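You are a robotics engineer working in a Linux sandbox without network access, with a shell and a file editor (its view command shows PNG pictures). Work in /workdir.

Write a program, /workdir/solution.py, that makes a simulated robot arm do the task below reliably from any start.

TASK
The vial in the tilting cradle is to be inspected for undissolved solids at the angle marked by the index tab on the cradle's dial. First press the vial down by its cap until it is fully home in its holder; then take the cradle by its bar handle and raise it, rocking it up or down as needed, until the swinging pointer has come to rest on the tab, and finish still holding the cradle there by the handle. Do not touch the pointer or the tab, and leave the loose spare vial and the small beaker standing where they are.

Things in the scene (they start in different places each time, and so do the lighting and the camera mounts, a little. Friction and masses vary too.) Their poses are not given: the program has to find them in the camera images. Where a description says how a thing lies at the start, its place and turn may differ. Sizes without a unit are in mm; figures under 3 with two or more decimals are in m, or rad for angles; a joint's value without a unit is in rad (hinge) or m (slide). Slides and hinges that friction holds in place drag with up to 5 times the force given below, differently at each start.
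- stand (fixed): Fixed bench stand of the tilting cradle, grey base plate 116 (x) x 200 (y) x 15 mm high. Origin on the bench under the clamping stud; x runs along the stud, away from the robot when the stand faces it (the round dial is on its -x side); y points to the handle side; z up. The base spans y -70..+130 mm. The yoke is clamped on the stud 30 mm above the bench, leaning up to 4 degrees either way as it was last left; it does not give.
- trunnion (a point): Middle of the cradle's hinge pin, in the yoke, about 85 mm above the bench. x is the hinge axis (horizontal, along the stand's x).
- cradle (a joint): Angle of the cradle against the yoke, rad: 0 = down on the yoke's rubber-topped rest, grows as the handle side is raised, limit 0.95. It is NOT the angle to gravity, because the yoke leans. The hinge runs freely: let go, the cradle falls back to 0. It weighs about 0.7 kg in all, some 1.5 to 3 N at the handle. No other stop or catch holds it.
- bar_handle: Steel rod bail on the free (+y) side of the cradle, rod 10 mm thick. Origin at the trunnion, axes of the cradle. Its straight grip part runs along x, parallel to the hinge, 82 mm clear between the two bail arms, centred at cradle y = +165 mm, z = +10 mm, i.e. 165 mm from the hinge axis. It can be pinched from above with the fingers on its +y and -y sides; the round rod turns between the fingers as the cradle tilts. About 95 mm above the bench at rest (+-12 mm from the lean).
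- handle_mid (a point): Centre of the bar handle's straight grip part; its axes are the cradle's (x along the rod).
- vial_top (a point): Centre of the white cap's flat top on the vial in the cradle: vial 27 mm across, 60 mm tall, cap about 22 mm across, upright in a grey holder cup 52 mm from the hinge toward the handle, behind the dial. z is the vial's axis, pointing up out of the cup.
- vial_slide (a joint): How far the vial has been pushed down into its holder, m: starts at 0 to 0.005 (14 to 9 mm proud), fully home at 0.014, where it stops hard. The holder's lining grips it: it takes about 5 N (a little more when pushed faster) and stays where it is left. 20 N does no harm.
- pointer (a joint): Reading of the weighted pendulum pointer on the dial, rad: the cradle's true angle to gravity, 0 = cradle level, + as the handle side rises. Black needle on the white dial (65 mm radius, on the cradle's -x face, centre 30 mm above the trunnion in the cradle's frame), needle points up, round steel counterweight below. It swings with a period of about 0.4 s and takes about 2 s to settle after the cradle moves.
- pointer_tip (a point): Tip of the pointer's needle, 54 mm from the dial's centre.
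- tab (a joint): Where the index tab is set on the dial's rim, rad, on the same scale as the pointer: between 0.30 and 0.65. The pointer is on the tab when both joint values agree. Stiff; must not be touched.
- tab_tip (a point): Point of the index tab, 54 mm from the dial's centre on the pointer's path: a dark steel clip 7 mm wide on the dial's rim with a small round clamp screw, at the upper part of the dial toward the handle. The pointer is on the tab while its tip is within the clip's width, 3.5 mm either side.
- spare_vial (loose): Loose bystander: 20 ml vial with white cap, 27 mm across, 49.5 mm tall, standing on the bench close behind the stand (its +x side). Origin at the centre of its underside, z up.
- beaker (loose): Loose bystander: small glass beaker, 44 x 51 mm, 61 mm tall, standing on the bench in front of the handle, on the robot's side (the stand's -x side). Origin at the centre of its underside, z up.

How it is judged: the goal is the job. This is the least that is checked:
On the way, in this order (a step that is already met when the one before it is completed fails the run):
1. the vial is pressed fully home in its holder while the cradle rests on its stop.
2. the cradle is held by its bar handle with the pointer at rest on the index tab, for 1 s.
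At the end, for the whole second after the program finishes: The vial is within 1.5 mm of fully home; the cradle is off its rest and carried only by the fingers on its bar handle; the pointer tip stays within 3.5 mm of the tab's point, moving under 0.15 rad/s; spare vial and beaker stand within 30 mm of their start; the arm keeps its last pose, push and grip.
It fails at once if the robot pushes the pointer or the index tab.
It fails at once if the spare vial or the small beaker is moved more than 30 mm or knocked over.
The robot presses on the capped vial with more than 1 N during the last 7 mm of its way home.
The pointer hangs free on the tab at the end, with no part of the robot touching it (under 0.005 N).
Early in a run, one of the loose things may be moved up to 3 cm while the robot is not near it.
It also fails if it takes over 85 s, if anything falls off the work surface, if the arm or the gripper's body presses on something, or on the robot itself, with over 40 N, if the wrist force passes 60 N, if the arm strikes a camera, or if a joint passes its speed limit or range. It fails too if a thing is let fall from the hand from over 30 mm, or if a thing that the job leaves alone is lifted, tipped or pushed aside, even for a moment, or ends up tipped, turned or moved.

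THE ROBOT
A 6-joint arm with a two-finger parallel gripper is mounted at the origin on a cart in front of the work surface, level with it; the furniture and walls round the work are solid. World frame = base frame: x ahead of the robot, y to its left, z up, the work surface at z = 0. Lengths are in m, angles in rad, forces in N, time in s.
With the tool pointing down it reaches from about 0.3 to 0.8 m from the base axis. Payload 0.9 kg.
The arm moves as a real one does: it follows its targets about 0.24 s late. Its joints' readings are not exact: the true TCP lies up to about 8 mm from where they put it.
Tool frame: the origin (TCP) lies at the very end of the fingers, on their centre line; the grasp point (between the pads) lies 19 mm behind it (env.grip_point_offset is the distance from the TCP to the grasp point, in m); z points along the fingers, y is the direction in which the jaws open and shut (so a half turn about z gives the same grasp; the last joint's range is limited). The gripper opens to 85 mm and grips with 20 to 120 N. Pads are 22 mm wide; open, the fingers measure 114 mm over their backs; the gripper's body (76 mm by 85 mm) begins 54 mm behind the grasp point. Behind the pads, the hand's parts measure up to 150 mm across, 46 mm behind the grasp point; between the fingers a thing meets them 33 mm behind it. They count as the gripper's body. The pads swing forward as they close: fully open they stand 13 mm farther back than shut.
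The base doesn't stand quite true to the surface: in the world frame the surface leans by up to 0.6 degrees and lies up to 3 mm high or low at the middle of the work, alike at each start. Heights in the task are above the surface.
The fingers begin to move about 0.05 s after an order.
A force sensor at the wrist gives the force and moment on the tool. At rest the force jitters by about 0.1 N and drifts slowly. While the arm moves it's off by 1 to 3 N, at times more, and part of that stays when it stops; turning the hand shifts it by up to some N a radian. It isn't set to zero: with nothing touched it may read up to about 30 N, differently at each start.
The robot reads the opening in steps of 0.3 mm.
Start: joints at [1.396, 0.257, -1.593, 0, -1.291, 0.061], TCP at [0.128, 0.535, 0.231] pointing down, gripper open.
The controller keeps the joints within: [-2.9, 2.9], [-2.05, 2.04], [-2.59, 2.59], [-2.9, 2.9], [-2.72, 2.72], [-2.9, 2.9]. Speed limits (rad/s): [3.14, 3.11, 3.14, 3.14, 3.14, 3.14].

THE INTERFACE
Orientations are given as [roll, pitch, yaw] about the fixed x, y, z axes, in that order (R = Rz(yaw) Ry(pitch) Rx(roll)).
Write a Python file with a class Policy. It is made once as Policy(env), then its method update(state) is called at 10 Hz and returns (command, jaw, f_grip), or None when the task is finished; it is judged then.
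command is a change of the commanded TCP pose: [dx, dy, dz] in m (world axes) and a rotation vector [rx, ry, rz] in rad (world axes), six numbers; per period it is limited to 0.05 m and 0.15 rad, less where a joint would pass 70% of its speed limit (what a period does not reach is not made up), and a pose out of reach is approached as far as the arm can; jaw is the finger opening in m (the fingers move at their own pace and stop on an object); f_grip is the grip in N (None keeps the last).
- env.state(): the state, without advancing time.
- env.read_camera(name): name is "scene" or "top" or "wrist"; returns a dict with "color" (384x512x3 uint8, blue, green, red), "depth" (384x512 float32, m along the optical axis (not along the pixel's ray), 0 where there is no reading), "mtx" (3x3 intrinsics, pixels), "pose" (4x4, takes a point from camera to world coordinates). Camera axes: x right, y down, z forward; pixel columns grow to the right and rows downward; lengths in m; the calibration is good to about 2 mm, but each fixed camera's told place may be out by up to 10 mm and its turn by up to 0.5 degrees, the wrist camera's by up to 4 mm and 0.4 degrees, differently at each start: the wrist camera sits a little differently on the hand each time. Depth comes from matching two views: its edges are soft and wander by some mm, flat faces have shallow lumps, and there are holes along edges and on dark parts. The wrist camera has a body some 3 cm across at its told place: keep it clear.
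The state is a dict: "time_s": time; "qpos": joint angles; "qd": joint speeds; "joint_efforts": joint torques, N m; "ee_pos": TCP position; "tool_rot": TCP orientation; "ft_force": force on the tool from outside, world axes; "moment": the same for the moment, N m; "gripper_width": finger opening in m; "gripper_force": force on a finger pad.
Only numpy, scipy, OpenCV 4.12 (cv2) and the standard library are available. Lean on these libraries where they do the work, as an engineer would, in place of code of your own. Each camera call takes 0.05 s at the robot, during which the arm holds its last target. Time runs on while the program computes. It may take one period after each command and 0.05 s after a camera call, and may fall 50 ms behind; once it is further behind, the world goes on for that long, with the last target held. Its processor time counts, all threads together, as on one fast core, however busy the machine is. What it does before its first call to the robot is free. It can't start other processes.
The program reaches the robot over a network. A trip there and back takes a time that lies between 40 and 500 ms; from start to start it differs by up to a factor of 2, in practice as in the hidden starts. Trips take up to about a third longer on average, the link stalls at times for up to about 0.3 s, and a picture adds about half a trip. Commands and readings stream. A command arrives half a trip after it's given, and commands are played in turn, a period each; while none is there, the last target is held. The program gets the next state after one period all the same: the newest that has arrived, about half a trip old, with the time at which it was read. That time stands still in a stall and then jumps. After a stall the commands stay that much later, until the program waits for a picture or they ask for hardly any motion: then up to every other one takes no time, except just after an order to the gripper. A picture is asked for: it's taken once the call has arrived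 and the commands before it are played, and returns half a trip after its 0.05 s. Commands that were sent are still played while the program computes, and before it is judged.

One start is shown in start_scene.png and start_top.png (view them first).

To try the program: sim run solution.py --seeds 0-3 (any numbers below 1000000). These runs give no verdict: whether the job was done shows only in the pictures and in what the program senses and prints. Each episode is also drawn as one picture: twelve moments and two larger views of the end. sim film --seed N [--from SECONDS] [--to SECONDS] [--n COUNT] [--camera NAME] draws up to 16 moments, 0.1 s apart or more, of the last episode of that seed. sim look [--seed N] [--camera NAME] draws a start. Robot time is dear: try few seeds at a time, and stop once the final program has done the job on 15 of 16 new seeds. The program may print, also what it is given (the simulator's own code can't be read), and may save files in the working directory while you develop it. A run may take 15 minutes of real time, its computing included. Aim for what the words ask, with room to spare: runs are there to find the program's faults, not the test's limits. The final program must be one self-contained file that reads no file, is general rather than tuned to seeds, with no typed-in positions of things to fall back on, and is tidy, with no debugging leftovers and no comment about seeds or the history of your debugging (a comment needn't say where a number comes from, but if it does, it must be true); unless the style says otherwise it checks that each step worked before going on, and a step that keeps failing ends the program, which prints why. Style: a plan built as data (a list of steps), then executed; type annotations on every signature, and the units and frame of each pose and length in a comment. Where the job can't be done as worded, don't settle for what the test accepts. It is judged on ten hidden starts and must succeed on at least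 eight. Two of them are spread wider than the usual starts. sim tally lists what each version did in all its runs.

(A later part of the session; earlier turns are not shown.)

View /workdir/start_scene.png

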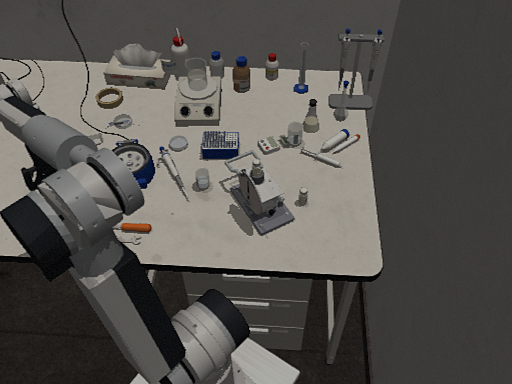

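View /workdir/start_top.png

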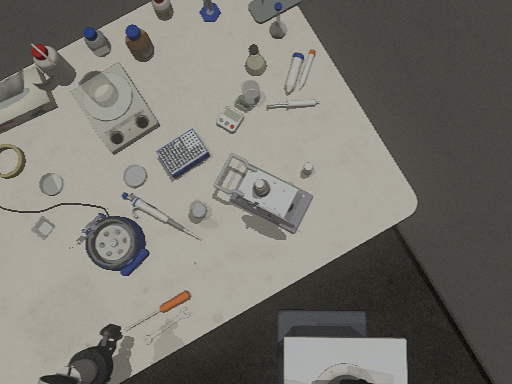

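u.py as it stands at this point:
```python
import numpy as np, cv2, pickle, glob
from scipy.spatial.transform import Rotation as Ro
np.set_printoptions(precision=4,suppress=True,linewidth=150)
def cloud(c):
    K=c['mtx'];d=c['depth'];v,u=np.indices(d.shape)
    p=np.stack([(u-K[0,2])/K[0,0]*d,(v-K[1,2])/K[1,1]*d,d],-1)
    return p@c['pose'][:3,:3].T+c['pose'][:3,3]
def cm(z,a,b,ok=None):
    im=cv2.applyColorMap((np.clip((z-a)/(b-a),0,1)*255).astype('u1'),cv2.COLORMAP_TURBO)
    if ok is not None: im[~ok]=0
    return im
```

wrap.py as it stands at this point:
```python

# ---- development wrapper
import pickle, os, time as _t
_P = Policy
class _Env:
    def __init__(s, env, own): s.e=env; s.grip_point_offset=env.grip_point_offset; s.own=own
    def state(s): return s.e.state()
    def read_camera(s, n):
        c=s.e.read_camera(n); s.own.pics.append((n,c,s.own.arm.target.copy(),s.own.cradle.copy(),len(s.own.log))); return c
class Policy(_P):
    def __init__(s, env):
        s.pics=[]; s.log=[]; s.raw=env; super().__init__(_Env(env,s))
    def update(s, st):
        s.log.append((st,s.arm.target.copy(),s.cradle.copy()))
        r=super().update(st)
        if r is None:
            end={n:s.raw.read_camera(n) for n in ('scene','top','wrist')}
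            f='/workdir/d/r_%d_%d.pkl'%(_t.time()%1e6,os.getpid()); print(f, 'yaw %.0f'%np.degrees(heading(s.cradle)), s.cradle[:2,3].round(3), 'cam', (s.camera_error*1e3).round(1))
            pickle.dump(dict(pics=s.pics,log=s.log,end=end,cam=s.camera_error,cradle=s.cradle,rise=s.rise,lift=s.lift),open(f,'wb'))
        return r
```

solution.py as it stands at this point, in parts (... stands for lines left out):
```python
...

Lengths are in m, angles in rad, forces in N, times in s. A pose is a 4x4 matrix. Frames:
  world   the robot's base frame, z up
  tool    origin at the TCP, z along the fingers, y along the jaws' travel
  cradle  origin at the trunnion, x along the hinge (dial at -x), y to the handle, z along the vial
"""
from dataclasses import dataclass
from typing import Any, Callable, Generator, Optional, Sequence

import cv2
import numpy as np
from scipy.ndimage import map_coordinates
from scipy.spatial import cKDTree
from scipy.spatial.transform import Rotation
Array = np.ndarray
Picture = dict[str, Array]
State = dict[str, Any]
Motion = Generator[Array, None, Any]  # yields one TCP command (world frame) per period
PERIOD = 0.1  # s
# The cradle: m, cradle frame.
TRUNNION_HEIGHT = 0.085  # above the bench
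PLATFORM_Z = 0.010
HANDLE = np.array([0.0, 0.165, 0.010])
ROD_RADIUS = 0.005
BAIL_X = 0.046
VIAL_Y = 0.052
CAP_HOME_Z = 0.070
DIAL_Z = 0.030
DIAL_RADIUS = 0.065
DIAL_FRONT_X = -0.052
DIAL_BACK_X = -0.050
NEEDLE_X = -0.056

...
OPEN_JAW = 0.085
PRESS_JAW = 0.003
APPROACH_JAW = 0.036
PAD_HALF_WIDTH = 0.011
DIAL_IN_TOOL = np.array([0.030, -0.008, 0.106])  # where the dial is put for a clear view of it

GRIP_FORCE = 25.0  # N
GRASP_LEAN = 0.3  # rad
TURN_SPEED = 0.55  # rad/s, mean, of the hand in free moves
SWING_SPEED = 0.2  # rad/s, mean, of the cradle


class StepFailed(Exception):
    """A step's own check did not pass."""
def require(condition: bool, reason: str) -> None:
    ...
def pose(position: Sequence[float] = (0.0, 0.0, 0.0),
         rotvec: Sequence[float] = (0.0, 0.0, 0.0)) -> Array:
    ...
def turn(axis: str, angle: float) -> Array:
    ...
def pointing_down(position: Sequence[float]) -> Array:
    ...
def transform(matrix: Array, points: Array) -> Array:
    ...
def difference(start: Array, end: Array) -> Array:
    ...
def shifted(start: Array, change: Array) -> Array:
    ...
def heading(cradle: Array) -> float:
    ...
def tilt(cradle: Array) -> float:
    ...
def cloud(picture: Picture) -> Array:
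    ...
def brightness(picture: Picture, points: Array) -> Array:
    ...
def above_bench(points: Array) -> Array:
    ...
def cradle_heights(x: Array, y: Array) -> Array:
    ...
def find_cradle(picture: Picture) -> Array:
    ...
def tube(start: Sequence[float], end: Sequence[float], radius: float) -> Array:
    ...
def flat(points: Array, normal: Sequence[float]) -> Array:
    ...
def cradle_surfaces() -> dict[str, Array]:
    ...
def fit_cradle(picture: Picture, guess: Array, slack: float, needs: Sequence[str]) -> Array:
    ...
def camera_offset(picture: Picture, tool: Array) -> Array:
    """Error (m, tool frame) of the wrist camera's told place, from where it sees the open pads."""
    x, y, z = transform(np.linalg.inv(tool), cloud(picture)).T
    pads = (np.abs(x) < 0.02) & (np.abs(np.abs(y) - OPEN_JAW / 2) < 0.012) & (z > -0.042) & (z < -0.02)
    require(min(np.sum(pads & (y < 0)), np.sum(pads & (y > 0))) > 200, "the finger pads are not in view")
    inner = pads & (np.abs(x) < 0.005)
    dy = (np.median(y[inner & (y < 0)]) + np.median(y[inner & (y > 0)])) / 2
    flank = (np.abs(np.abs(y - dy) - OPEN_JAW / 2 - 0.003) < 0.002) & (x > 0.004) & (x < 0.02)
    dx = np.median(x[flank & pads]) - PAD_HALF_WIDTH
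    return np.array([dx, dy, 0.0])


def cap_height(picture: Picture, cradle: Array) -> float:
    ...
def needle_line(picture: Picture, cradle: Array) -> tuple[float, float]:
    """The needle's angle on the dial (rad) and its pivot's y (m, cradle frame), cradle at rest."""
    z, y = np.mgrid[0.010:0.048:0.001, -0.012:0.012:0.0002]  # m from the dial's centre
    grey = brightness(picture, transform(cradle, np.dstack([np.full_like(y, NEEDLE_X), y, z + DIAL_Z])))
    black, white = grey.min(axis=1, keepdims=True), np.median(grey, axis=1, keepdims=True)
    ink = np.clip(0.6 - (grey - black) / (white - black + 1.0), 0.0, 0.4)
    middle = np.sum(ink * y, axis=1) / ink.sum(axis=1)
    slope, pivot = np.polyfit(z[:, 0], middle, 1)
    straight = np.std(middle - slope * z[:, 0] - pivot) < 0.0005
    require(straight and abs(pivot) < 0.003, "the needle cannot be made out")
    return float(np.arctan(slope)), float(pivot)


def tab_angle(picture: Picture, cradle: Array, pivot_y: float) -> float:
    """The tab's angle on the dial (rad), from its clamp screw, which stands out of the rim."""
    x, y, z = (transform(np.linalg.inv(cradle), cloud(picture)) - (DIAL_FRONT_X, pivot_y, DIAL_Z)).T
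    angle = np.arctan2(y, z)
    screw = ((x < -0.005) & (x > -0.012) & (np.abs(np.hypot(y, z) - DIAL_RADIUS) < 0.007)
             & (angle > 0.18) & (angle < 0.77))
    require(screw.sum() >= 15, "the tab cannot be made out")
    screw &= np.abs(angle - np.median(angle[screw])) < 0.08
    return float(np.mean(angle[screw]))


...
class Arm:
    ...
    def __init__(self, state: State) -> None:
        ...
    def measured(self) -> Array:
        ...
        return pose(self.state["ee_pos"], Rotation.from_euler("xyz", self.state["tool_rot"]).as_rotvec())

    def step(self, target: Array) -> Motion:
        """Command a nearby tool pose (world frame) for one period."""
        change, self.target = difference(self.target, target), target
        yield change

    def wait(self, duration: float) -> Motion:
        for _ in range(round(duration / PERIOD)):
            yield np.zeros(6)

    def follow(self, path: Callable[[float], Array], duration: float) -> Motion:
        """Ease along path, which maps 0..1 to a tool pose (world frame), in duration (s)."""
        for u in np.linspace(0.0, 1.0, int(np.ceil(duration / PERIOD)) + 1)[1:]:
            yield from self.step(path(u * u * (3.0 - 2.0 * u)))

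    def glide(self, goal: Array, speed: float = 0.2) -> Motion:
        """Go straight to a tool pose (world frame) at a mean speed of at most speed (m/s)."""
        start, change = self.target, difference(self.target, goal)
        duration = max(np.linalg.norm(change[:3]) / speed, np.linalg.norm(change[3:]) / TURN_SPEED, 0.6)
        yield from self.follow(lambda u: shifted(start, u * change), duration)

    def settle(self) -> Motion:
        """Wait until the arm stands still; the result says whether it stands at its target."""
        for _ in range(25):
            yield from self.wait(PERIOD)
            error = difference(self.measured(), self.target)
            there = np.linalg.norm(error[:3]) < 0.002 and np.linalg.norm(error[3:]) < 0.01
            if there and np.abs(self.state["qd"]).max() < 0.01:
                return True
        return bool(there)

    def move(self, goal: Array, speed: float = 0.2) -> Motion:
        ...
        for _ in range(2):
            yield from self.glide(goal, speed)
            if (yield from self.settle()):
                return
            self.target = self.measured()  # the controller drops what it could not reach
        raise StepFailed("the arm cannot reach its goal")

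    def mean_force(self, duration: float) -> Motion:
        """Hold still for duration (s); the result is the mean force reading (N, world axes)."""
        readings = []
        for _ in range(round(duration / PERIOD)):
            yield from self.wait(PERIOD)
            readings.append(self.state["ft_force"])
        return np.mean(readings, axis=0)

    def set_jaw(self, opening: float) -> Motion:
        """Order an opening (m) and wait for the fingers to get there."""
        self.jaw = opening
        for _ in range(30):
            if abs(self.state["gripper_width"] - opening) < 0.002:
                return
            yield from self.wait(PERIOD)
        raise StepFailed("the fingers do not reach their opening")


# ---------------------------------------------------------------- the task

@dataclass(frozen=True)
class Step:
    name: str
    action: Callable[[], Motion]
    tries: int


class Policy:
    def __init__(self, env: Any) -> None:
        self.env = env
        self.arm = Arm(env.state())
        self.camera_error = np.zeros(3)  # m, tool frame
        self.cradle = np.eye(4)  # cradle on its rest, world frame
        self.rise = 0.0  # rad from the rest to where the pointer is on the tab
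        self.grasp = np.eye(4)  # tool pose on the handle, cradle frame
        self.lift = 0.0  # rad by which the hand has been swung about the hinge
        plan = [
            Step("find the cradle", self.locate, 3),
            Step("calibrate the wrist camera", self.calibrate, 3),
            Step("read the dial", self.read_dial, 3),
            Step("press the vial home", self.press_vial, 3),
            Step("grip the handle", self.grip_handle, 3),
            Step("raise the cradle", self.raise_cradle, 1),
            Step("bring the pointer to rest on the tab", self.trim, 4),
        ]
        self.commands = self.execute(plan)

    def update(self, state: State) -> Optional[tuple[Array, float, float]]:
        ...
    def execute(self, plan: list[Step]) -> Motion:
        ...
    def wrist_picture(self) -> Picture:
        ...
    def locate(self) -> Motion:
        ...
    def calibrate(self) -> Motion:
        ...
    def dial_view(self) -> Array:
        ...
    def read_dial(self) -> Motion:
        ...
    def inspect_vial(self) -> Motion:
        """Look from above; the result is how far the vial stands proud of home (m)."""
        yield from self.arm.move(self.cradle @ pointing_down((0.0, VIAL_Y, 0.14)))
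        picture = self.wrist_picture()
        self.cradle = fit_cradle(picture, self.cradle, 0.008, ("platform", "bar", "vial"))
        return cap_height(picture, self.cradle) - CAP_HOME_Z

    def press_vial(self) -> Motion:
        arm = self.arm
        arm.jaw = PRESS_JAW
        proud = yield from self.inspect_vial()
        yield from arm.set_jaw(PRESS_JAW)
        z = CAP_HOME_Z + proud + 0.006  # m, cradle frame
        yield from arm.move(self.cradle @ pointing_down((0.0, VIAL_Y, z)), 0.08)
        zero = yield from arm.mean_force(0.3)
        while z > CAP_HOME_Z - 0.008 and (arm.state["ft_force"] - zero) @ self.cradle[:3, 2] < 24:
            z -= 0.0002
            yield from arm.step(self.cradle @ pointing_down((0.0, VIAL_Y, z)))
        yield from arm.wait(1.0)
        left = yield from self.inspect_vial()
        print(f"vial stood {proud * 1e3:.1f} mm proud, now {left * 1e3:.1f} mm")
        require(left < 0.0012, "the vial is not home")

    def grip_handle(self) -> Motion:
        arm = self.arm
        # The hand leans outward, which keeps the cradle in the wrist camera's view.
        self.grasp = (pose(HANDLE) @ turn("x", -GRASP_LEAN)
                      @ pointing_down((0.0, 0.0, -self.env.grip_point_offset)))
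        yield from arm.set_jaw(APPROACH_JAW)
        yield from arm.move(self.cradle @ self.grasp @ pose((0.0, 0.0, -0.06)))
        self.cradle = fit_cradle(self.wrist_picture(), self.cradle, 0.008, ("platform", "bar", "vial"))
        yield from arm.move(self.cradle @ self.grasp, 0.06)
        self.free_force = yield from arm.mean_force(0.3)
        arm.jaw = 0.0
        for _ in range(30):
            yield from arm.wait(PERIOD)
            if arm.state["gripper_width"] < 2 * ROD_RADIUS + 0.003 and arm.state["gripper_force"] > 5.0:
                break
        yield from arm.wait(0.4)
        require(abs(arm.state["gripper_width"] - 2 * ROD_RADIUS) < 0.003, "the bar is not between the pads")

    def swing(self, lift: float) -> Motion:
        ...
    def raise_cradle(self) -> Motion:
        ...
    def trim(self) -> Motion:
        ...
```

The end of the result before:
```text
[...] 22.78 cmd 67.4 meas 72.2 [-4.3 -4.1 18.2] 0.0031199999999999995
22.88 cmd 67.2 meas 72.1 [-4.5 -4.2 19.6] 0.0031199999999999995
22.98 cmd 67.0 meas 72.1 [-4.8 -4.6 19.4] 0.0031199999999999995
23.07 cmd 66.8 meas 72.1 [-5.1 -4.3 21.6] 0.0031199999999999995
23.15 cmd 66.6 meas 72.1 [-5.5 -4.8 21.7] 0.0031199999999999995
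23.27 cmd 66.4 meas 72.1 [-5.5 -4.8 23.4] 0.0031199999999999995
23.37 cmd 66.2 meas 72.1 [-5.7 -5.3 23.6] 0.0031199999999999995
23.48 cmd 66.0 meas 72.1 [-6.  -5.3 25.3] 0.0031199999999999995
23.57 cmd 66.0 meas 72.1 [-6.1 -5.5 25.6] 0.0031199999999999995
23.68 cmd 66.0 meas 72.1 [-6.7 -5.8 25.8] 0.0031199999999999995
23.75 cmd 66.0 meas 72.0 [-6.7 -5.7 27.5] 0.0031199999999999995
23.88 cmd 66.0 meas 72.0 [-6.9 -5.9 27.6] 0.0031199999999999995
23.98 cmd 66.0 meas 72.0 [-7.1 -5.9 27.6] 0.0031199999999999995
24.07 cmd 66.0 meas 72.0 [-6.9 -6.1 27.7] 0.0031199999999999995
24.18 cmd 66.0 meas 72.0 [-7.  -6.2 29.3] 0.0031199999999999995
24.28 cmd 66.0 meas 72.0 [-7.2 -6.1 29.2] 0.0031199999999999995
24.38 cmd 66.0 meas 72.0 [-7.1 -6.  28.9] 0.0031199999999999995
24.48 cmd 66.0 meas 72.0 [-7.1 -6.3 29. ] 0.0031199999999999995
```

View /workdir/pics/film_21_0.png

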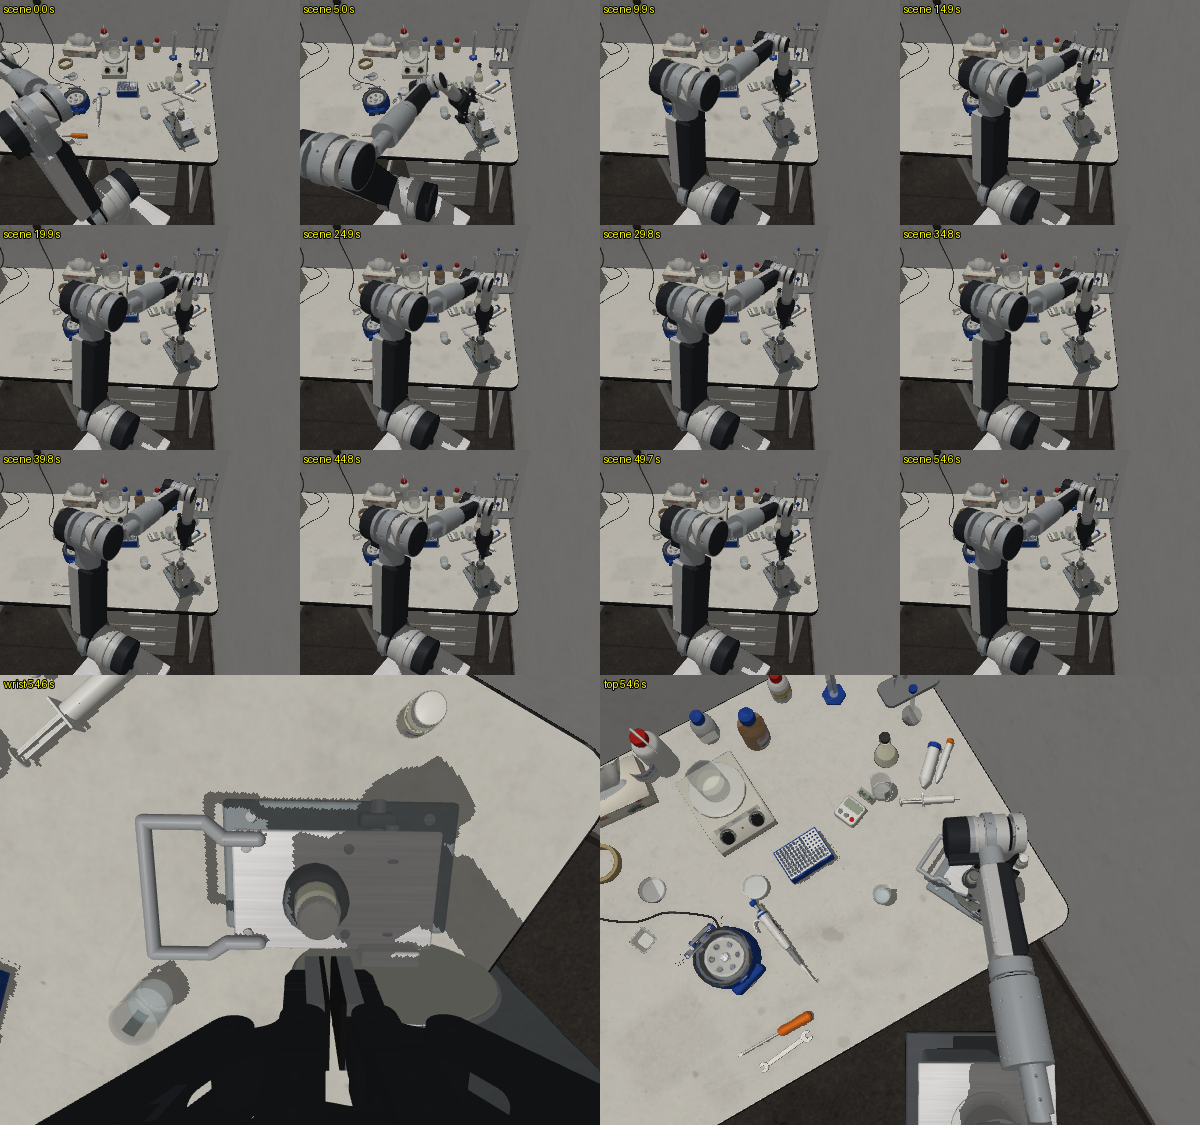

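```bash
cd /workdir; python3 - <<'E'
s=open('solution.py').read()
s=s.replace('CAP_HOME_Z = 0.070','CAP_HOME_Z = 0.0725')
a=s.index('    def press_vial');b=s.index('    def grip_handle')
s=s[:a]+'''    def push_to_stop(self, z: float) -> Motion:
        """Creep down the vial's axis from z (m, cradle frame) until the force climbs past the drag."""
        arm = self.arm
        zero = yield from arm.mean_force(0.3)
        while z > CAP_HOME_Z - 0.012:
            z -= PRESS_SPEED * PERIOD
            yield from arm.step(self.cradle @ pointing_down((0.0, VIAL_Y, z)))
            force = (arm.state["ft_force"] - zero) @ self.cradle[:3, 2]
            height = transform(np.linalg.inv(self.cradle), arm.state["ee_pos"])[2]  # m, cradle frame
            if height > CAP_HOME_Z + 0.0045:
                self.drag = max(self.drag, force)
            if force > min(self.drag + SEATING_FORCE, MAX_PRESS_FORCE):
                break
        yield from arm.wait(0.4)

    def press_vial(self) -> Motion:
        self.arm.jaw = PRESS_JAW
        proud = yield from self.inspect_vial()
        yield from self.arm.set_jaw(PRESS_JAW)
        z = CAP_HOME_Z + proud + 0.005  # m, cradle frame
        yield from self.arm.move(self.cradle @ pointing_down((0.0, VIAL_Y, z)), 0.08)
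        yield from self.push_to_stop(z)
        left = yield from self.inspect_vial()
        print(f"vial {proud * 1e3:.1f} mm proud before, {left * 1e3:.1f} mm after; drag {self.drag:.1f} N")
        self.drag += SEATING_FORCE  # a further try pushes harder
        require(left < 0.0008, "the vial is not home")

'''+s[b:]
s=s.replace('GRASP_LEAN =','''SEATING_FORCE = 5.0  # N over the lining's drag: the vial has met its stop
MAX_PRESS_FORCE = 36.0  # N
PRESS_SPEED = 0.002  # m/s
GRASP_LEAN =''',1)
s=s.replace('        self.rise = 0.0','        self.drag = 0.0  # N that it takes to slide the vial\n        self.rise = 0.0')
open('solution.py','w').write(s)
E
cat solution.py wrap.py > dev.py; sim run dev.py --seeds 2-3
```

```text
seed 2: ran (44.92 s, 0.36 s of it while the program computed)
  peaks (forces smoothed over 0.04 s; joint_speed as a share of its limit): {'wrist_N': 16.83, 'joint_speed': 0.23}
  printed:
    pointer at 0.018 rad, tab at 0.544 rad
    vial 13.1 mm proud before, 0.1 mm after; drag 5.4 N
    pointer -0.013 rad from the tab
    bring the pointer to rest on the tab, try 1 of 4: off
    pointer +0.000 rad from the tab
    Done: the vial is home and the cradle is held at the tab's angle.
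    /workdir/d/r_221479_1464.pkl yaw -27 [0.54  0.028] cam [-2.7  1.7  0. ]
seed 3: ran (41.06 s, 0.33 s of it while the program computed)
  peaks (forces smoothed over 0.04 s; joint_speed as a share of its limit): {'wrist_N': 22.47, 'joint_speed': 0.24}
  printed:
    pointer at -0.062 rad, tab at 0.436 rad
    vial 11.9 mm proud before, 0.2 mm after; drag 12.3 N
    pointer -0.010 rad from the tab
    Done: the vial is home and the cradle is held at the tab's angle.
    /workdir/d/r_221473_1466.pkl yaw -17 [0.541 0.103] cam [0.5 1.5 0. ]
seed 2 drawn, picture: /workdir/pics/film_23_2.png
seed 3 drawn, picture: /workdir/pics/film_23_3.png
2 run
```

View /workdir/pics/film_23_3.png

```bash
cd /workdir; cat > pg.py <<'E'
from u import *
import sys,solution as S
for f in sys.argv[1:]:
    d=pickle.load(open(f,'rb'));print(f);z0=None;n=0
    i0=[p[4] for p in d['pics']][5]
    for i,(st,tg,cr) in enumerate(d['log'][i0:]):
        I=np.linalg.inv(cr);R=Ro.from_euler('xyz',st['tool_rot']).as_matrix()
        if z0 is None:z0=st['ft_force']
        if i%4==0:print('%.2f'%st['time_s'],((tg[:3,3]-st['ee_pos'])@R*1e3).round(1),((st['ft_force']-z0)@R).round(1),round(st['gripper_width'],4),round(st['gripper_force'],1))
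E
python3 pg.py d/r_221479_1464.pkl d/r_221473_1466.pkl; sim film --seed 3 --from 40.9 --n 1 --camera scene
```

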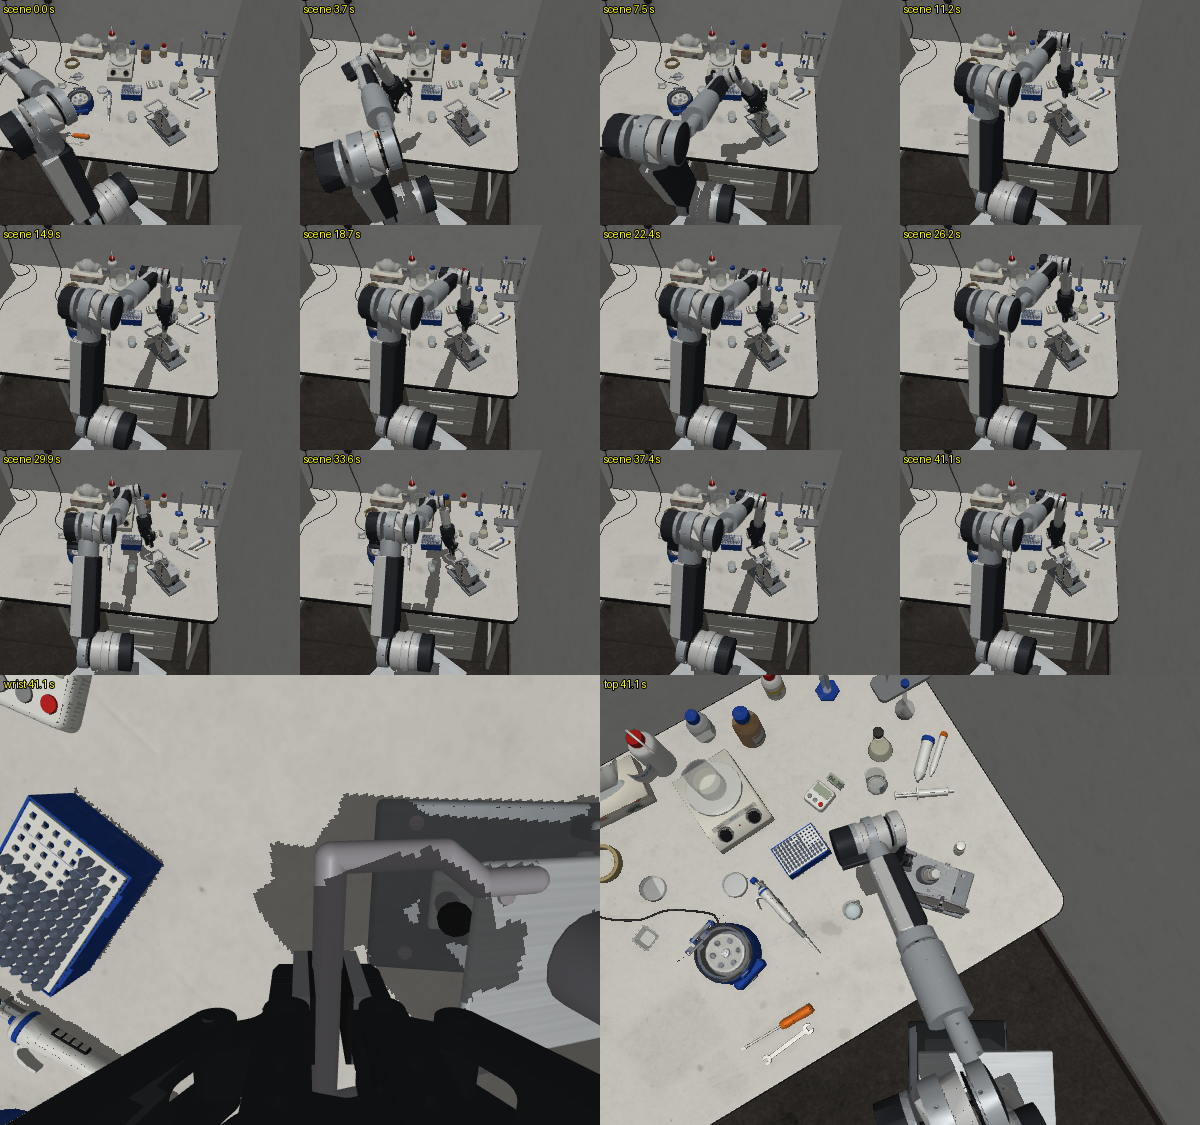

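```text
d/r_221479_1464.pkl
29.16 [0.1 0.2 2.3] [0. 0. 0.] 0.0359 0.0
29.55 [ 0.8  0.7 30.1] [-0.1  0.  -0.2] 0.0359 0.0
29.95 [ 2.   2.3 38.9] [-0.8  1.1  0.1] 0.0359 0.0
30.36 [0.3 0.3 9.1] [-0.4  0.4  0. ] 0.0359 0.0
30.63 [0.1 0.2 1.7] [-1.   0.3  0.3] 0.0359 0.0
31.14 [0.1 0.1 0.7] [-0.5 -0.   0.1] 0.0359 0.0
31.55 [0.1 0.1 0.6] [-0.6 -0.1  0.2] 0.0359 0.0
31.96 [-0.1  0.6  0.6] [-5.5 -3.3 -3.4] 0.0091 29.9
32.36 [-0.1  0.6  0.4] [-5.5 -2.7 -3.4] 0.0091 29.9
32.76 [-0.1  1.7 -3.4] [-5.6 -2.7 -3.5] 0.0091 29.9
33.14 [  0.    4.2 -11.4] [-2.9 -2.8 -5.5] 0.0091 30.2
33.55 [  0.1   6.4 -17.7] [-1.5 -6.3 -0.5] 0.0091 29.6
33.96 [  0.3   7.3 -20.2] [-1.2 -6.2  0.2] 0.0091 29.7
34.33 [  0.4   8.  -21.9] [-2.2 -7.1 -1.1] 0.0091 29.7
34.77 [  0.5   7.3 -20.1] [-2.9 -7.3 -0.7] 0.0091 29.7
35.16 [  0.7   6.6 -18.4] [-3.6 -7.4 -0.5] 0.0091 29.7
35.52 [  0.8   5.5 -15.3] [-4.8 -8.3 -1.2] 0.0091 29.7
35.96 [ 1.   3.2 -8.1] [-5.1 -8.1 -1.1] 0.0091 29.7
36.36 [ 1.1  1.8 -3.3] [-5.6 -8.4 -1.6] 0.0091 29.7
36.76 [ 1.1  1.6 -2.5] [-5.5 -8.5 -1.6] 0.0091 29.7
37.17 [ 1.1  1.6 -2.5] [-5.4 -8.6 -1.6] 0.0091 29.7
37.56 [ 1.1  1.6 -2.5] [-5.4 -8.5 -1.6] 0.0091 29.7
37.92 [ 1.1  1.6 -2.5] [-5.1 -8.2 -1.7] 0.0091 29.7
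38.89 [ 1.1  1.8 -3.1] [-5.3 -8.5 -1.4] 0.0091 29.7
39.24 [ 1.1  2.  -3.8] [-5.4 -8.3 -1.5] 0.0091 29.7
39.67 [ 1.1  1.8 -3.3] [-5.2 -8.4 -1.2] 0.0091 29.7
40.08 [ 1.1  1.6 -2.5] [-5.7 -8.5 -1.5] 0.0091 29.7
40.45 [ 1.1  1.6 -2.5] [-5.3 -8.5 -1.6] 0.0091 29.7
40.88 [ 1.1  1.6 -2.5] [-5.4 -8.4 -1.5] 0.0091 29.7
41.27 [ 1.1  1.6 -2.5] [-5.3 -8.6 -1.5] 0.0091 29.7
d/r_221473_1466.pkl
29.44 [0.1 0.1 2.3] [0. 0. 0.] 0.0359 0.0
29.84 [ 0.8  0.7 30.4] [-0.1  0.2 -0.1] 0.0359 0.0
30.23 [ 1.8  2.  37.2] [-0.5  0.6 -0.6] 0.0359 0.0
30.63 [0.3 0.2 8.2] [ 0.4  0.7 -0.1] 0.0359 0.0
31.01 [0.  0.1 1.2] [-0.2  0.1 -0.2] 0.0359 0.0
31.43 [0.  0.1 0.7] [-0.1  0.1 -0.1] 0.0359 0.0
31.78 [0.  0.1 0.6] [ 0.   0.  -0.1] 0.0239 0.0
32.23 [-0.   0.1  0.7] [-1.3 -0.4 -2.5] 0.0091 29.1
32.63 [ 0.   0.6 -0.9] [-1.1 -0.4 -2.5] 0.0091 29.1
33.03 [-0.1  2.5 -7.5] [ -4.5   0.4 -12.3] 0.0091 30.2
33.43 [  0.1   4.8 -14.6] [-0.  -5.3  0.8] 0.0091 29.0
33.82 [  0.2   6.1 -18. ] [-1.1 -5.9  0.4] 0.0091 29.0
34.23 [  0.4   6.5 -19.3] [-0.8 -5.5  0.2] 0.0091 29.0
34.64 [  0.6   6.2 -18.5] [-1.7 -5.9  0.3] 0.0091 28.9
35.03 [  0.8   5.4 -16.6] [-2.8 -6.3  0.6] 0.0091 28.9
35.42 [  1.    4.2 -13. ] [-3.7 -6.  -0.3] 0.0091 28.9
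35.80 [ 1.2  2.3 -7.2] [-3.6 -5.9 -0.3] 0.0091 28.8
36.22 [ 1.3  0.9 -2.1] [-4.4 -6.1 -0.2] 0.0091 28.8
36.62 [ 1.3  0.7 -1.5] [-4.6 -6.2 -0.4] 0.0091 28.8
36.99 [ 1.3  0.7 -1.4] [-4.1 -6.  -0.4] 0.0091 28.8
37.44 [ 1.3  0.7 -1.4] [-4.2 -6.  -0.5] 0.0091 28.8
37.83 [ 1.3  0.7 -1.4] [-4.3 -6.3 -0.4] 0.0091 28.8
picture: /workdir/pics/part_0_3.png
```

```bash
cd /workdir; cat > ver.py <<'E'
from u import *
import sys,solution as S
rows=[]
for f in sys.argv[1:]:
    d=pickle.load(open(f,'rb'))
    if d['lift']==0: continue
    n,c,tg,cr,_=d['pics'][2];c=dict(c);c['pose']=S.pose(-tg[:3,:3]@d['cam'])@c['pose']
    T=S.fit_cradle(c,cr,.02,[]);p,py=S.needle_line(c,T);t=S.tab_angle(c,T,py)
    z,y=np.mgrid[.105:.05:-.00018,-.015:.06:.00018]
    g=S.brightness(c,S.transform(T,np.stack([0*y-.0595,y,z],-1)));im=cv2.cvtColor(np.clip(g*170/np.median(g),0,255).astype('u1'),cv2.COLOR_GRAY2BGR)
    for a in(p,t):
        q=lambda r:(int((py+r*np.sin(a)+.015)/.00018),int((.105-.03-r*np.cos(a))/.00018));cv2.line(im,q(.03),q(.075),(0,0,255),1)
    cv2.putText(im,f[-8:-4],(0,300),0,.6,(255,0,0),2)
    e=d['end']['scene'];H=d['cradle']@S.turn('x',d['lift']);P=S.transform(np.linalg.inv(e['pose']),S.transform(H,np.array([-.052,.01,.05])));u=e['mtx']@P/P[2];u=u.astype(int)
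    cr=e['color'][u[1]-22:u[1]+22,u[0]-22:u[0]+22].astype('f4');cr=np.clip(cr*200/np.percentile(cr,85),0,255).astype('u1')
    rows.append(np.hstack([im,cv2.resize(cr,(im.shape[0],)*2,interpolation=cv2.INTER_LANCZOS4)]))
if len(rows)%2:rows.append(rows[0]*0)
cv2.imwrite('z.png',np.vstack([np.hstack(rows[i:i+2]) for i in range(0,len(rows),2)]))
E
python3 ver.py d/r_*; sim film --seed 3 --from 40.9 --n 1 --camera side
```

View /workdir/z.png

View /workdir/pics/part_0_3.png

```text
refused: cameras: scene, top, wrist
```

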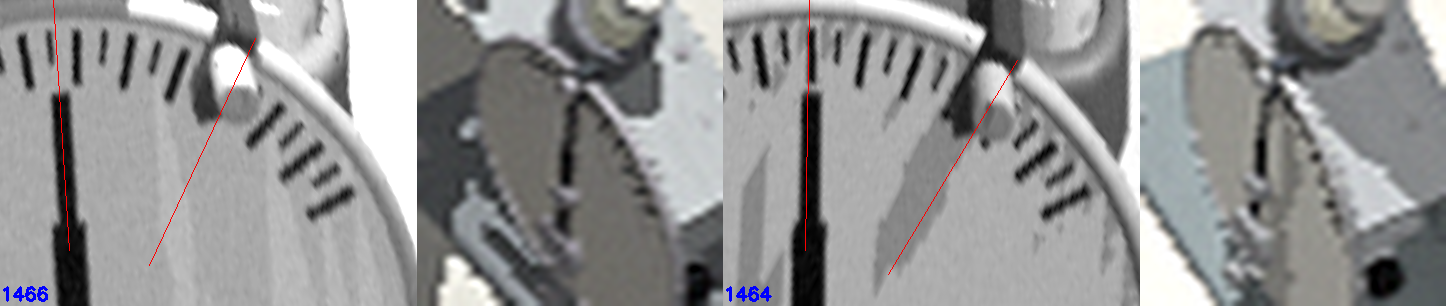

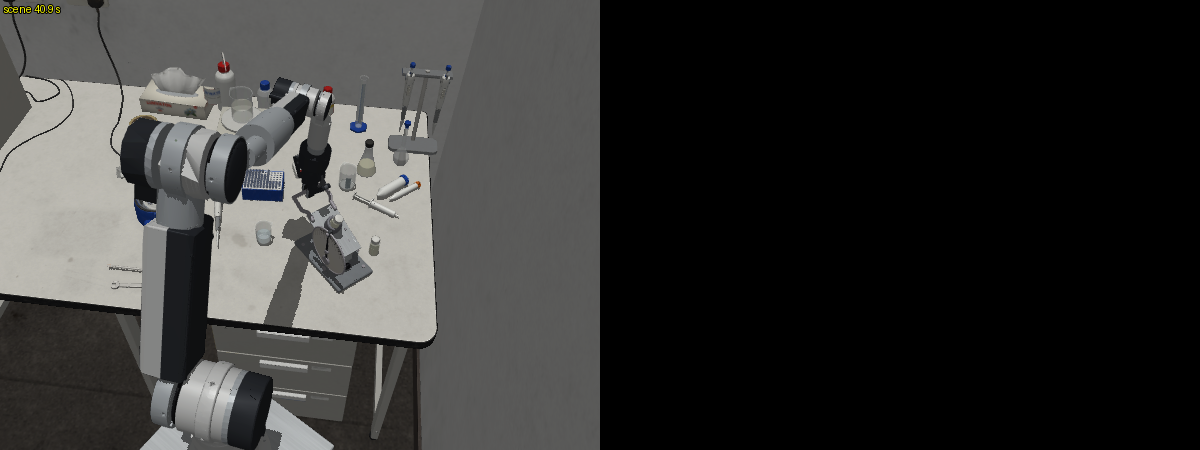

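```bash
cd /workdir; python3 - <<'E'
s=open('solution.py').read()
a=s.index('# ---------------------------------------------------------------- the task')
s=s[:a]+'''# ---------------------------------------------------------------- the task

@dataclass(frozen=True)
class Step:
    """One item of the plan. Its action checks its own result and raises StepFailed if that is bad."""
    name: str
    action: Callable[[], Motion]
    tries: int


class Policy:
    def __init__(self, env: Any) -> None:
        self.env = env
        self.arm = Arm(env.state())
        # Tool pose on the handle, cradle frame. It leans outward, so that the wrist camera sees the
        # cradle, and takes the bar a little short of the grasp point, to stay high above the bench.
        self.grasp = (pose(HANDLE) @ turn("x", -GRASP_LEAN)
                      @ pointing_down((0.0, 0.0, 0.005 - env.grip_point_offset)))
        self.view_shifts = cycle((0.0, 0.02, -0.02))  # m along the cradle's y, one per look at the dial
        self.camera_error = np.zeros(3)  # m, tool frame
        self.cradle = np.eye(4)  # pose of the cradle on its rest, world frame
        self.rise = 0.0  # rad from the rest to where the pointer is on the tab
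        self.lift = 0.0  # rad by which the hand has been swung about the hinge
        self.drag = 0.0  # N that it takes to slide the vial
        self.free_force = np.zeros(3)  # N, world axes: the reading just before the grip
        plan = [
            Step("find the cradle", self.locate, 3),
            Step("calibrate the wrist camera", self.calibrate, 3),
            Step("rise clear of the bench", self.climb, 1),
            Step("read the dial", self.read_dial, 3),
            Step("press the vial home", self.press_vial, 3),
            Step("grip the handle", self.grip_handle, 3),
            Step("raise the cradle", self.raise_cradle, 1),
            Step("bring the pointer to rest on the tab", self.trim, 2),
        ]
        self.commands = self.execute(plan)

    def update(self, state: State) -> Optional[tuple[Array, float, float]]:
        self.arm.state = state
        command = next(self.commands, None)
        return None if command is None else (command, self.arm.jaw, GRIP_FORCE)

    def execute(self, plan: list[Step]) -> Motion:
        for step in plan:
            for attempt in range(1, step.tries + 1):
                try:
                    yield from step.action()
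                    break
                except StepFailed as failure:
                    print(f"{step.name}, try {attempt} of {step.tries}: {failure}")
            else:
                print(f"Giving up: could not {step.name}.")
                return
        print("Done: the vial is home and the cradle is held at the tab's angle.")

    def wrist_picture(self) -> Picture:
        """A wrist picture whose pose (world frame) is corrected for the camera's mounting."""
        picture = dict(self.env.read_camera("wrist"))
        picture["pose"] = pose(-self.arm.target[:3, :3] @ self.camera_error) @ picture["pose"]
        return picture

    def look_at_rest(self, slack: float, needs: Sequence[str]) -> Picture:
        """Take a wrist picture and refit the resting cradle, whose pose may be out by slack (m)."""
        picture = self.wrist_picture()
        cradle = fit_cradle(picture, self.cradle, slack, needs)
        require(abs(tilt(cradle)) < 0.11 and abs(cradle[2, 0]) < 0.05, "the cradle is not on its rest")
        self.cradle = cradle
        return picture

    def locate(self) -> Motion:
        yield from self.arm.wait(PERIOD)
        self.cradle = find_cradle(self.env.read_camera("top"))

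    def calibrate(self) -> Motion:
        yield from self.arm.wait(PERIOD)
        self.camera_error = camera_offset(self.env.read_camera("wrist"), self.arm.measured())

    def climb(self) -> Motion:
        yield from self.arm.move(pose((0.0, 0.0, 0.09)) @ self.arm.target)

    def dial_view(self, shift: float) -> Array:
        """Tool pose (world frame) for looking down at the dial's face, shift (m) toward the handle."""
        yaw = heading(self.cradle)
        stand = pose(self.cradle[:3, 3], (0.0, 0.0, yaw))  # level frame at the trunnion, in the world
        skew = np.arctan2(stand[1, 3], stand[0, 3]) - yaw  # rad from the hinge axis to the arm's reach
        # Rolling the hand brings the camera to the near side, whichever way the last joint has room.
        roll = np.radians(120.0 if skew > -0.15 else -120.0)
        hand = turn("z", 0.3 * skew) @ turn("y", np.radians(-30.0)) @ turn("z", roll) @ turn("x", np.pi)
        return stand @ pose((DIAL_FRONT_X, shift, DIAL_Z + 0.02)) @ hand @ pose(-DIAL_IN_TOOL)

    def read_dial(self) -> Motion:
        yield from self.arm.move(self.dial_view(next(self.view_shifts)))
        picture = self.look_at_rest(0.02, ("dial", "bar"))
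        pointer, pivot_y = needle_line(picture, self.cradle)
        tab = tab_angle(picture, self.cradle, pivot_y)
        require(abs(pointer - tilt(self.cradle)) < 0.05, "the needle does not hang plumb")
        require(0.27 < tab < 0.68, f"a tab at {tab:.2f} rad is off its scale")
        self.rise = tab - pointer
        print(f"pointer at {pointer:.3f} rad, tab at {tab:.3f} rad")

    def over_vial(self, z: float) -> Array:
        """Tool pose (world frame) on the vial's axis at height z (m, cradle frame)."""
        return self.cradle @ pointing_down((0.0, VIAL_Y, z))

    def inspect_vial(self) -> Motion:
        """Look from above; the result is how far the vial stands proud of home (m)."""
        yield from self.arm.move(self.over_vial(0.14))
        picture = self.look_at_rest(0.01, ("platform", "bar", "vial"))
        return cap_height(picture, self.cradle) - CAP_HOME_Z

    def push_to_stop(self, z: float) -> Motion:
        """Creep down the vial's axis from z (m, cradle frame) until the force climbs past the drag."""
        arm = self.arm
        zero = yield from arm.mean_force(0.3)
        while z > CAP_HOME_Z - 0.012:
            z -= PRESS_SPEED * PERIOD
            yield from arm.step(self.over_vial(z))
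            force = (arm.state["ft_force"] - zero) @ self.cradle[:3, 2]
            height = transform(np.linalg.inv(self.cradle), arm.state["ee_pos"])[2]  # m, cradle frame
            if height > CAP_HOME_Z + 0.0045:  # still short of the stop
                self.drag = max(self.drag, force)
            if force > min(self.drag + SEATING_FORCE, MAX_PRESS_FORCE):
                break
        yield from arm.wait(0.4)

    def press_vial(self) -> Motion:
        self.arm.jaw = PRESS_JAW
        proud = yield from self.inspect_vial()
        yield from self.arm.set_jaw(PRESS_JAW)
        z = CAP_HOME_Z + proud + 0.005  # m, cradle frame
        yield from self.arm.move(self.over_vial(z), 0.08)
        yield from self.push_to_stop(z)
        left = yield from self.inspect_vial()
        print(f"vial {proud * 1e3:.1f} mm proud before, {left * 1e3:.1f} mm after; drag {self.drag:.1f} N")
        self.drag += SEATING_FORCE  # a further try pushes harder
        require(left < HOME_TOLERANCE, "the vial is not home")

    def holding(self) -> bool:
        """Whether the fingers are squeezing something as thick as the bar."""
        state = self.arm.state
        return abs(state["gripper_width"] - 2 * ROD_RADIUS) < 0.003 and state["gripper_force"] > 5.0

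    def grip_handle(self) -> Motion:
        arm = self.arm
        yield from arm.set_jaw(APPROACH_JAW)
        yield from arm.move(self.cradle @ self.grasp @ pose((0.0, 0.0, -0.055)))
        self.look_at_rest(0.008, ("platform", "bar", "vial"))
        yield from arm.move(self.cradle @ self.grasp, 0.06)
        self.free_force = yield from arm.mean_force(0.3)
        arm.jaw = 0.0
        yield from arm.wait_for(self.holding, 3.0)
        yield from arm.wait(0.4)
        require(self.holding(), "the bar is not between the pads")

    def swing(self, lift: float) -> Motion:
        """Carry the handle round the hinge to lift (rad from the rest), then let the pointer settle."""
        start, self.lift = self.lift, lift
        yield from self.arm.follow(
            lambda u: self.cradle @ turn("x", start + u * (lift - start)) @ self.grasp,
            1.0 + abs(lift - start) / SWING_SPEED)
        yield from self.arm.wait(POINTER_SETTLING)
        require(self.holding(), "the bar has slipped from the pads")
        load = np.linalg.norm(self.arm.state["ft_force"] - self.free_force)
        require(load < MAX_HOLD_FORCE, f"the hand strains against the hinge with {load:.0f} N")

    def raise_cradle(self) -> Motion:
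        yield from self.swing(self.rise)

    def pointer_error(self) -> float:
        """Angle (rad) by which the pointer is past the tab.

        The dial faces away from the camera now, but its pointer hangs plumb, so its reading has
        changed by just as much as the cradle is seen to have turned.
        """
        held = fit_cradle(self.wrist_picture(), self.cradle @ turn("x", self.lift), 0.01, ("platform", "vial"))
        return tilt(held) - tilt(self.cradle) - self.rise

    def trim(self) -> Motion:
        for _ in range(3):
            error = self.pointer_error()
            print(f"by the cradle's tilt the pointer is {error:+.3f} rad from the tab")
            if abs(error) < AIM_TOLERANCE:
                yield from self.arm.wait(1.5)
                require(self.holding(), "the bar has slipped from the pads")
                return
            yield from self.swing(self.lift - float(np.clip(error, -0.08, 0.08)))
        raise StepFailed("the pointer does not come to the tab")
'''
a=s.index('    def settle');b=s.index('    def mean_force')
s=s[:a]+'''    def near_target(self) -> bool:
        error = difference(self.measured(), self.target)
        return np.linalg.norm(error[:3]) < 0.002 and np.linalg.norm(error[3:]) < 0.01

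    def move(self, goal: Array, speed: float = 0.2) -> Motion:
        """Go straight to a tool pose (world frame), at a mean speed up to speed (m/s), and stop there."""
        for _ in range(2):
            start, change = self.target, difference(self.target, goal)
            duration = max(np.linalg.norm(change[:3]) / speed, np.linalg.norm(change[3:]) / TURN_SPEED, 0.6)
            yield from self.follow(lambda u: shifted(start, u * change), duration)
            yield from self.wait_for(lambda: self.near_target() and np.abs(self.state["qd"]).max() < 0.01, 3.5)
            if self.near_target():
                return
            self.target = self.measured()  # the controller drops what it could not reach
        raise StepFailed("the arm cannot reach its goal")

'''+s[b:]
a=s.index('    def glide');b=s.index('    def near_target');s=s[:a]+s[b:]
s=s.replace('''    def follow(''','''    def wait_for(self, condition: Callable[[], bool], timeout: float) -> Motion:
        """Hold still until the condition is met, or for timeout (s)."""
        for _ in range(round(timeout / PERIOD)):
            if condition():
                return
            yield from self.wait(PERIOD)

    def follow(''')
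a=s.index('        self.jaw = opening');b=s.index('\n\n# ---------------------------------------------------------------- the task')
s=s[:a]+'''        def there() -> bool:
            return abs(self.state["gripper_width"] - opening) < 0.002

        self.jaw = opening
        yield from self.wait_for(there, 3.0)
        require(there(), "the fingers do not reach their opening")
'''+s[b:]
s=s.replace('''    def wait(self, duration: float) -> Motion:
''','''    def wait(self, duration: float) -> Motion:
        """Hold still for duration (s)."""
''')
s=s.replace('from typing','from itertools import cycle\nfrom typing')
s=s.replace('''of the cradle
''','''of the cradle
POINTER_SETTLING = 2.5  # s
MAX_HOLD_FORCE = 40.0  # N
HOME_TOLERANCE = 0.0008  # m
AIM_TOLERANCE = 0.012  # rad; the tab is 0.065 rad wide to either side
''',1)
s=s.replace('np.clip(0.6 - (grey','np.clip(0.5 - (grey').replace('0.0, 0.4)\n    middle','0.0, 0.3)\n    middle')
s=s.replace('''    require(min(np.sum(pads & (y < 0)), np.sum(pads & (y > 0))) > 200, "the finger pads are not in view")
    inner = pads & (np.abs(x) < 0.005)
''','''    inner = pads & (np.abs(x) < 0.005)
    require(min(np.sum(inner & (y < 0)), np.sum(inner & (y > 0))) > 50, "the finger pads are not in view")
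''')
s=s.replace('''    flank = (np.abs(np.abs(y - dy) - OPEN_JAW / 2 - 0.003) < 0.002) & (x > 0.004) & (x < 0.02)
    dx = np.median(x[flank & pads]) - PAD_HALF_WIDTH
''','''    flank = pads & (np.abs(np.abs(y - dy) - OPEN_JAW / 2 - 0.003) < 0.002) & (x > 0.004)
    require(flank.sum() > 50, "the sides of the finger pads are not in view")
    dx = np.median(x[flank]) - PAD_HALF_WIDTH
''')
s=s.replace('"""Error (m, tool frame) of the wrist camera\'s told place, from where it sees the open pads."""','''"""Sideways error (m, tool frame) of the wrist camera's told place, from its view of the open pads.

    tool is the tool pose (world frame) at which the picture was taken.
    """''')
s=s.replace('''    screw &= np.abs(angle - np.median(angle[screw])) < 0.08
    return float(np.mean(angle[screw]))''','''    head = screw & (np.abs(angle - np.median(angle[screw])) < 0.08)
    require(head.sum() > 0.7 * screw.sum(), "more than one thing looks like the tab")
    return float(np.mean(angle[head]))''')
s=s.replace('''    middle = np.sum(ink * y, axis=1) / ink.sum(axis=1)''','''    middle = np.sum(ink * y, axis=1) / ink.sum(axis=1)  # m, of the needle in each row''')
open('solution.py','w').write(s)
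w=open('wrap.py').read()
w=w.replace("        s.log.append(","        if not s.log: s.first=s.raw.read_camera('scene')\n        s.log.append(").replace("dict(pics","dict(first=s.first,pics")
open('wrap.py','w').write(w)
E
mkdir -p d/old; mv d/r_* d/old; cat solution.py wrap.py > dev.py; sim run dev.py --seeds 6-13
```

```text
seed 6: ran (45.43 s, 0.35 s of it while the program computed)
  peaks (forces smoothed over 0.04 s; joint_speed as a share of its limit): {'wrist_N': 24.51, 'joint_speed': 0.34}
  printed:
    read the dial, try 1 of 3: the cradle's bar is not where the fit puts it
    pointer at 0.068 rad, tab at 0.521 rad
    vial 10.6 mm proud before, -0.1 mm after; drag 12.1 N
    by the cradle's tilt the pointer is -0.002 rad from the tab
    Done: the vial is home and the cradle is held at the tab's angle.
    /workdir/d/r_221643_1593.pkl yaw 2 [0.508 0.031] cam [0.3 2.5 0. ]
seed 7: ran (48.22 s, 0.43 s of it while the program computed)
  peaks (forces smoothed over 0.04 s; joint_speed as a share of its limit): {'wrist_N': 16.96, 'joint_speed': 0.28}
  printed:
    pointer at -0.029 rad, tab at 0.588 rad
    vial 14.0 mm proud before, 0.0 mm after; drag 5.2 N
    by the cradle's tilt the pointer is -0.012 rad from the tab
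    by the cradle's tilt the pointer is +0.000 rad from the tab
    Done: the vial is home and the cradle is held at the tab's angle.
    /workdir/d/r_221649_1594.pkl yaw -33 [0.568 0.049] cam [0.4 0.1 0. ]
seed 8: ran (48.68 s, 0.44 s of it while the program computed)
  peaks (forces smoothed over 0.04 s; joint_speed as a share of its limit): {'wrist_N': 23.73, 'joint_speed': 0.26}
  printed:
    pointer at 0.053 rad, tab at 0.430 rad
    vial 11.9 mm proud before, -0.0 mm after; drag 12.0 N
    by the cradle's tilt the pointer is -0.020 rad from the tab
    by the cradle's tilt the pointer is +0.000 rad from the tab
    Done: the vial is home and the cradle is held at the tab's angle.
    /workdir/d/r_221648_1597.pkl yaw -15 [0.549 0.205] cam [-0.6 -0.2  0. ]
seed 9: ran (12.63 s, 0.13 s of it while the program computed)
  peaks (forces smoothed over 0.04 s; joint_speed as a share of its limit): {'wrist_N': 0.67, 'joint_speed': 0.36}
  printed:
    read the dial, try 1 of 3: the cradle's bar is not where the fit puts it
    read the dial, try 2 of 3: the cradle's bar is not where the fit puts it
    read the dial, try 3 of 3: the cradle's bar is not where the fit puts it
    Giving up: could not read the dial.
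    /workdir/d/r_221612_1596.pkl yaw 12 [0.558 0.082] cam [0.1 2.9 0. ]
seed 10: ran (40.03 s, 0.42 s of it while the program computed)
  peaks (forces smoothed over 0.04 s; joint_speed as a share of its limit): {'wrist_N': 22.56, 'joint_speed': 0.25}
  printed:
    pointer at 0.002 rad, tab at 0.342 rad
    vial 10.5 mm proud before, -0.1 mm after; drag 11.9 N
    by the cradle's tilt the pointer is +0.005 rad from the tab
    Done: the vial is home and the cradle is held at the tab's angle.
    /workdir/d/r_221659_1626.pkl yaw -7 [0.524 0.128] cam [-1.9 -1.2  0. ]
seed 11: ran (45.08 s, 0.3 s of it while the program computed)
  peaks (forces smoothed over 0.04 s; joint_speed as a share of its limit): {'wrist_N': 24.92, 'joint_speed': 0.28}
  printed:
    pointer at -0.052 rad, tab at 0.608 rad
    vial 13.6 mm proud before, -0.1 mm after; drag 12.3 N
    by the cradle's tilt the pointer is -0.007 rad from the tab
    Done: the vial is home and the cradle is held at the tab's angle.
    /workdir/d/r_221698_1634.pkl yaw -27 [0.427 0.168] cam [-2.7  2.1  0. ]
seed 12: ran (42.53 s, 0.27 s of it while the program computed)
  peaks (forces smoothed over 0.04 s; joint_speed as a share of its limit): {'wrist_N': 22.12, 'joint_speed': 0.35}
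  printed:
    pointer at -0.027 rad, tab at 0.371 rad
    vial 10.7 mm proud before, 0.0 mm after; drag 10.8 N
    by the cradle's tilt the pointer is -0.002 rad from the tab
    Done: the vial is home and the cradle is held at the tab's angle.
    /workdir/d/r_221697_1642.pkl yaw -30 [0.536 0.188] cam [1.6 1.1 0. ]
seed 13: ran (46.83 s, 0.32 s of it while the program computed)
  peaks (forces smoothed over 0.04 s; joint_speed as a share of its limit): {'wrist_N': 23.93, 'joint_speed': 0.24}
  printed:
    pointer at -0.064 rad, tab at 0.617 rad
    vial 11.1 mm proud before, 0.1 mm after; drag 12.2 N
    by the cradle's tilt the pointer is -0.010 rad from the tab
    Done: the vial is home and the cradle is held at the tab's angle.
    /workdir/d/r_221703_1645.pkl yaw -12 [0.579 0.162] cam [0.2 3.2 0. ]
seed 6 drawn, picture: /workdir/pics/film_31_6.png
seed 7 drawn, picture: /workdir/pics/film_31_7.png
seed 8 drawn, picture: /workdir/pics/film_31_8.png
seed 9 drawn, picture: /workdir/pics/film_31_9.png
seed 10 drawn, picture: /workdir/pics/film_31_10.png
seed 11 drawn, picture: /workdir/pics/film_31_11.png
seed 12 drawn, picture: /workdir/pics/film_31_12.png
seed 13 drawn, picture: /workdir/pics/film_31_13.png
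8 run
```

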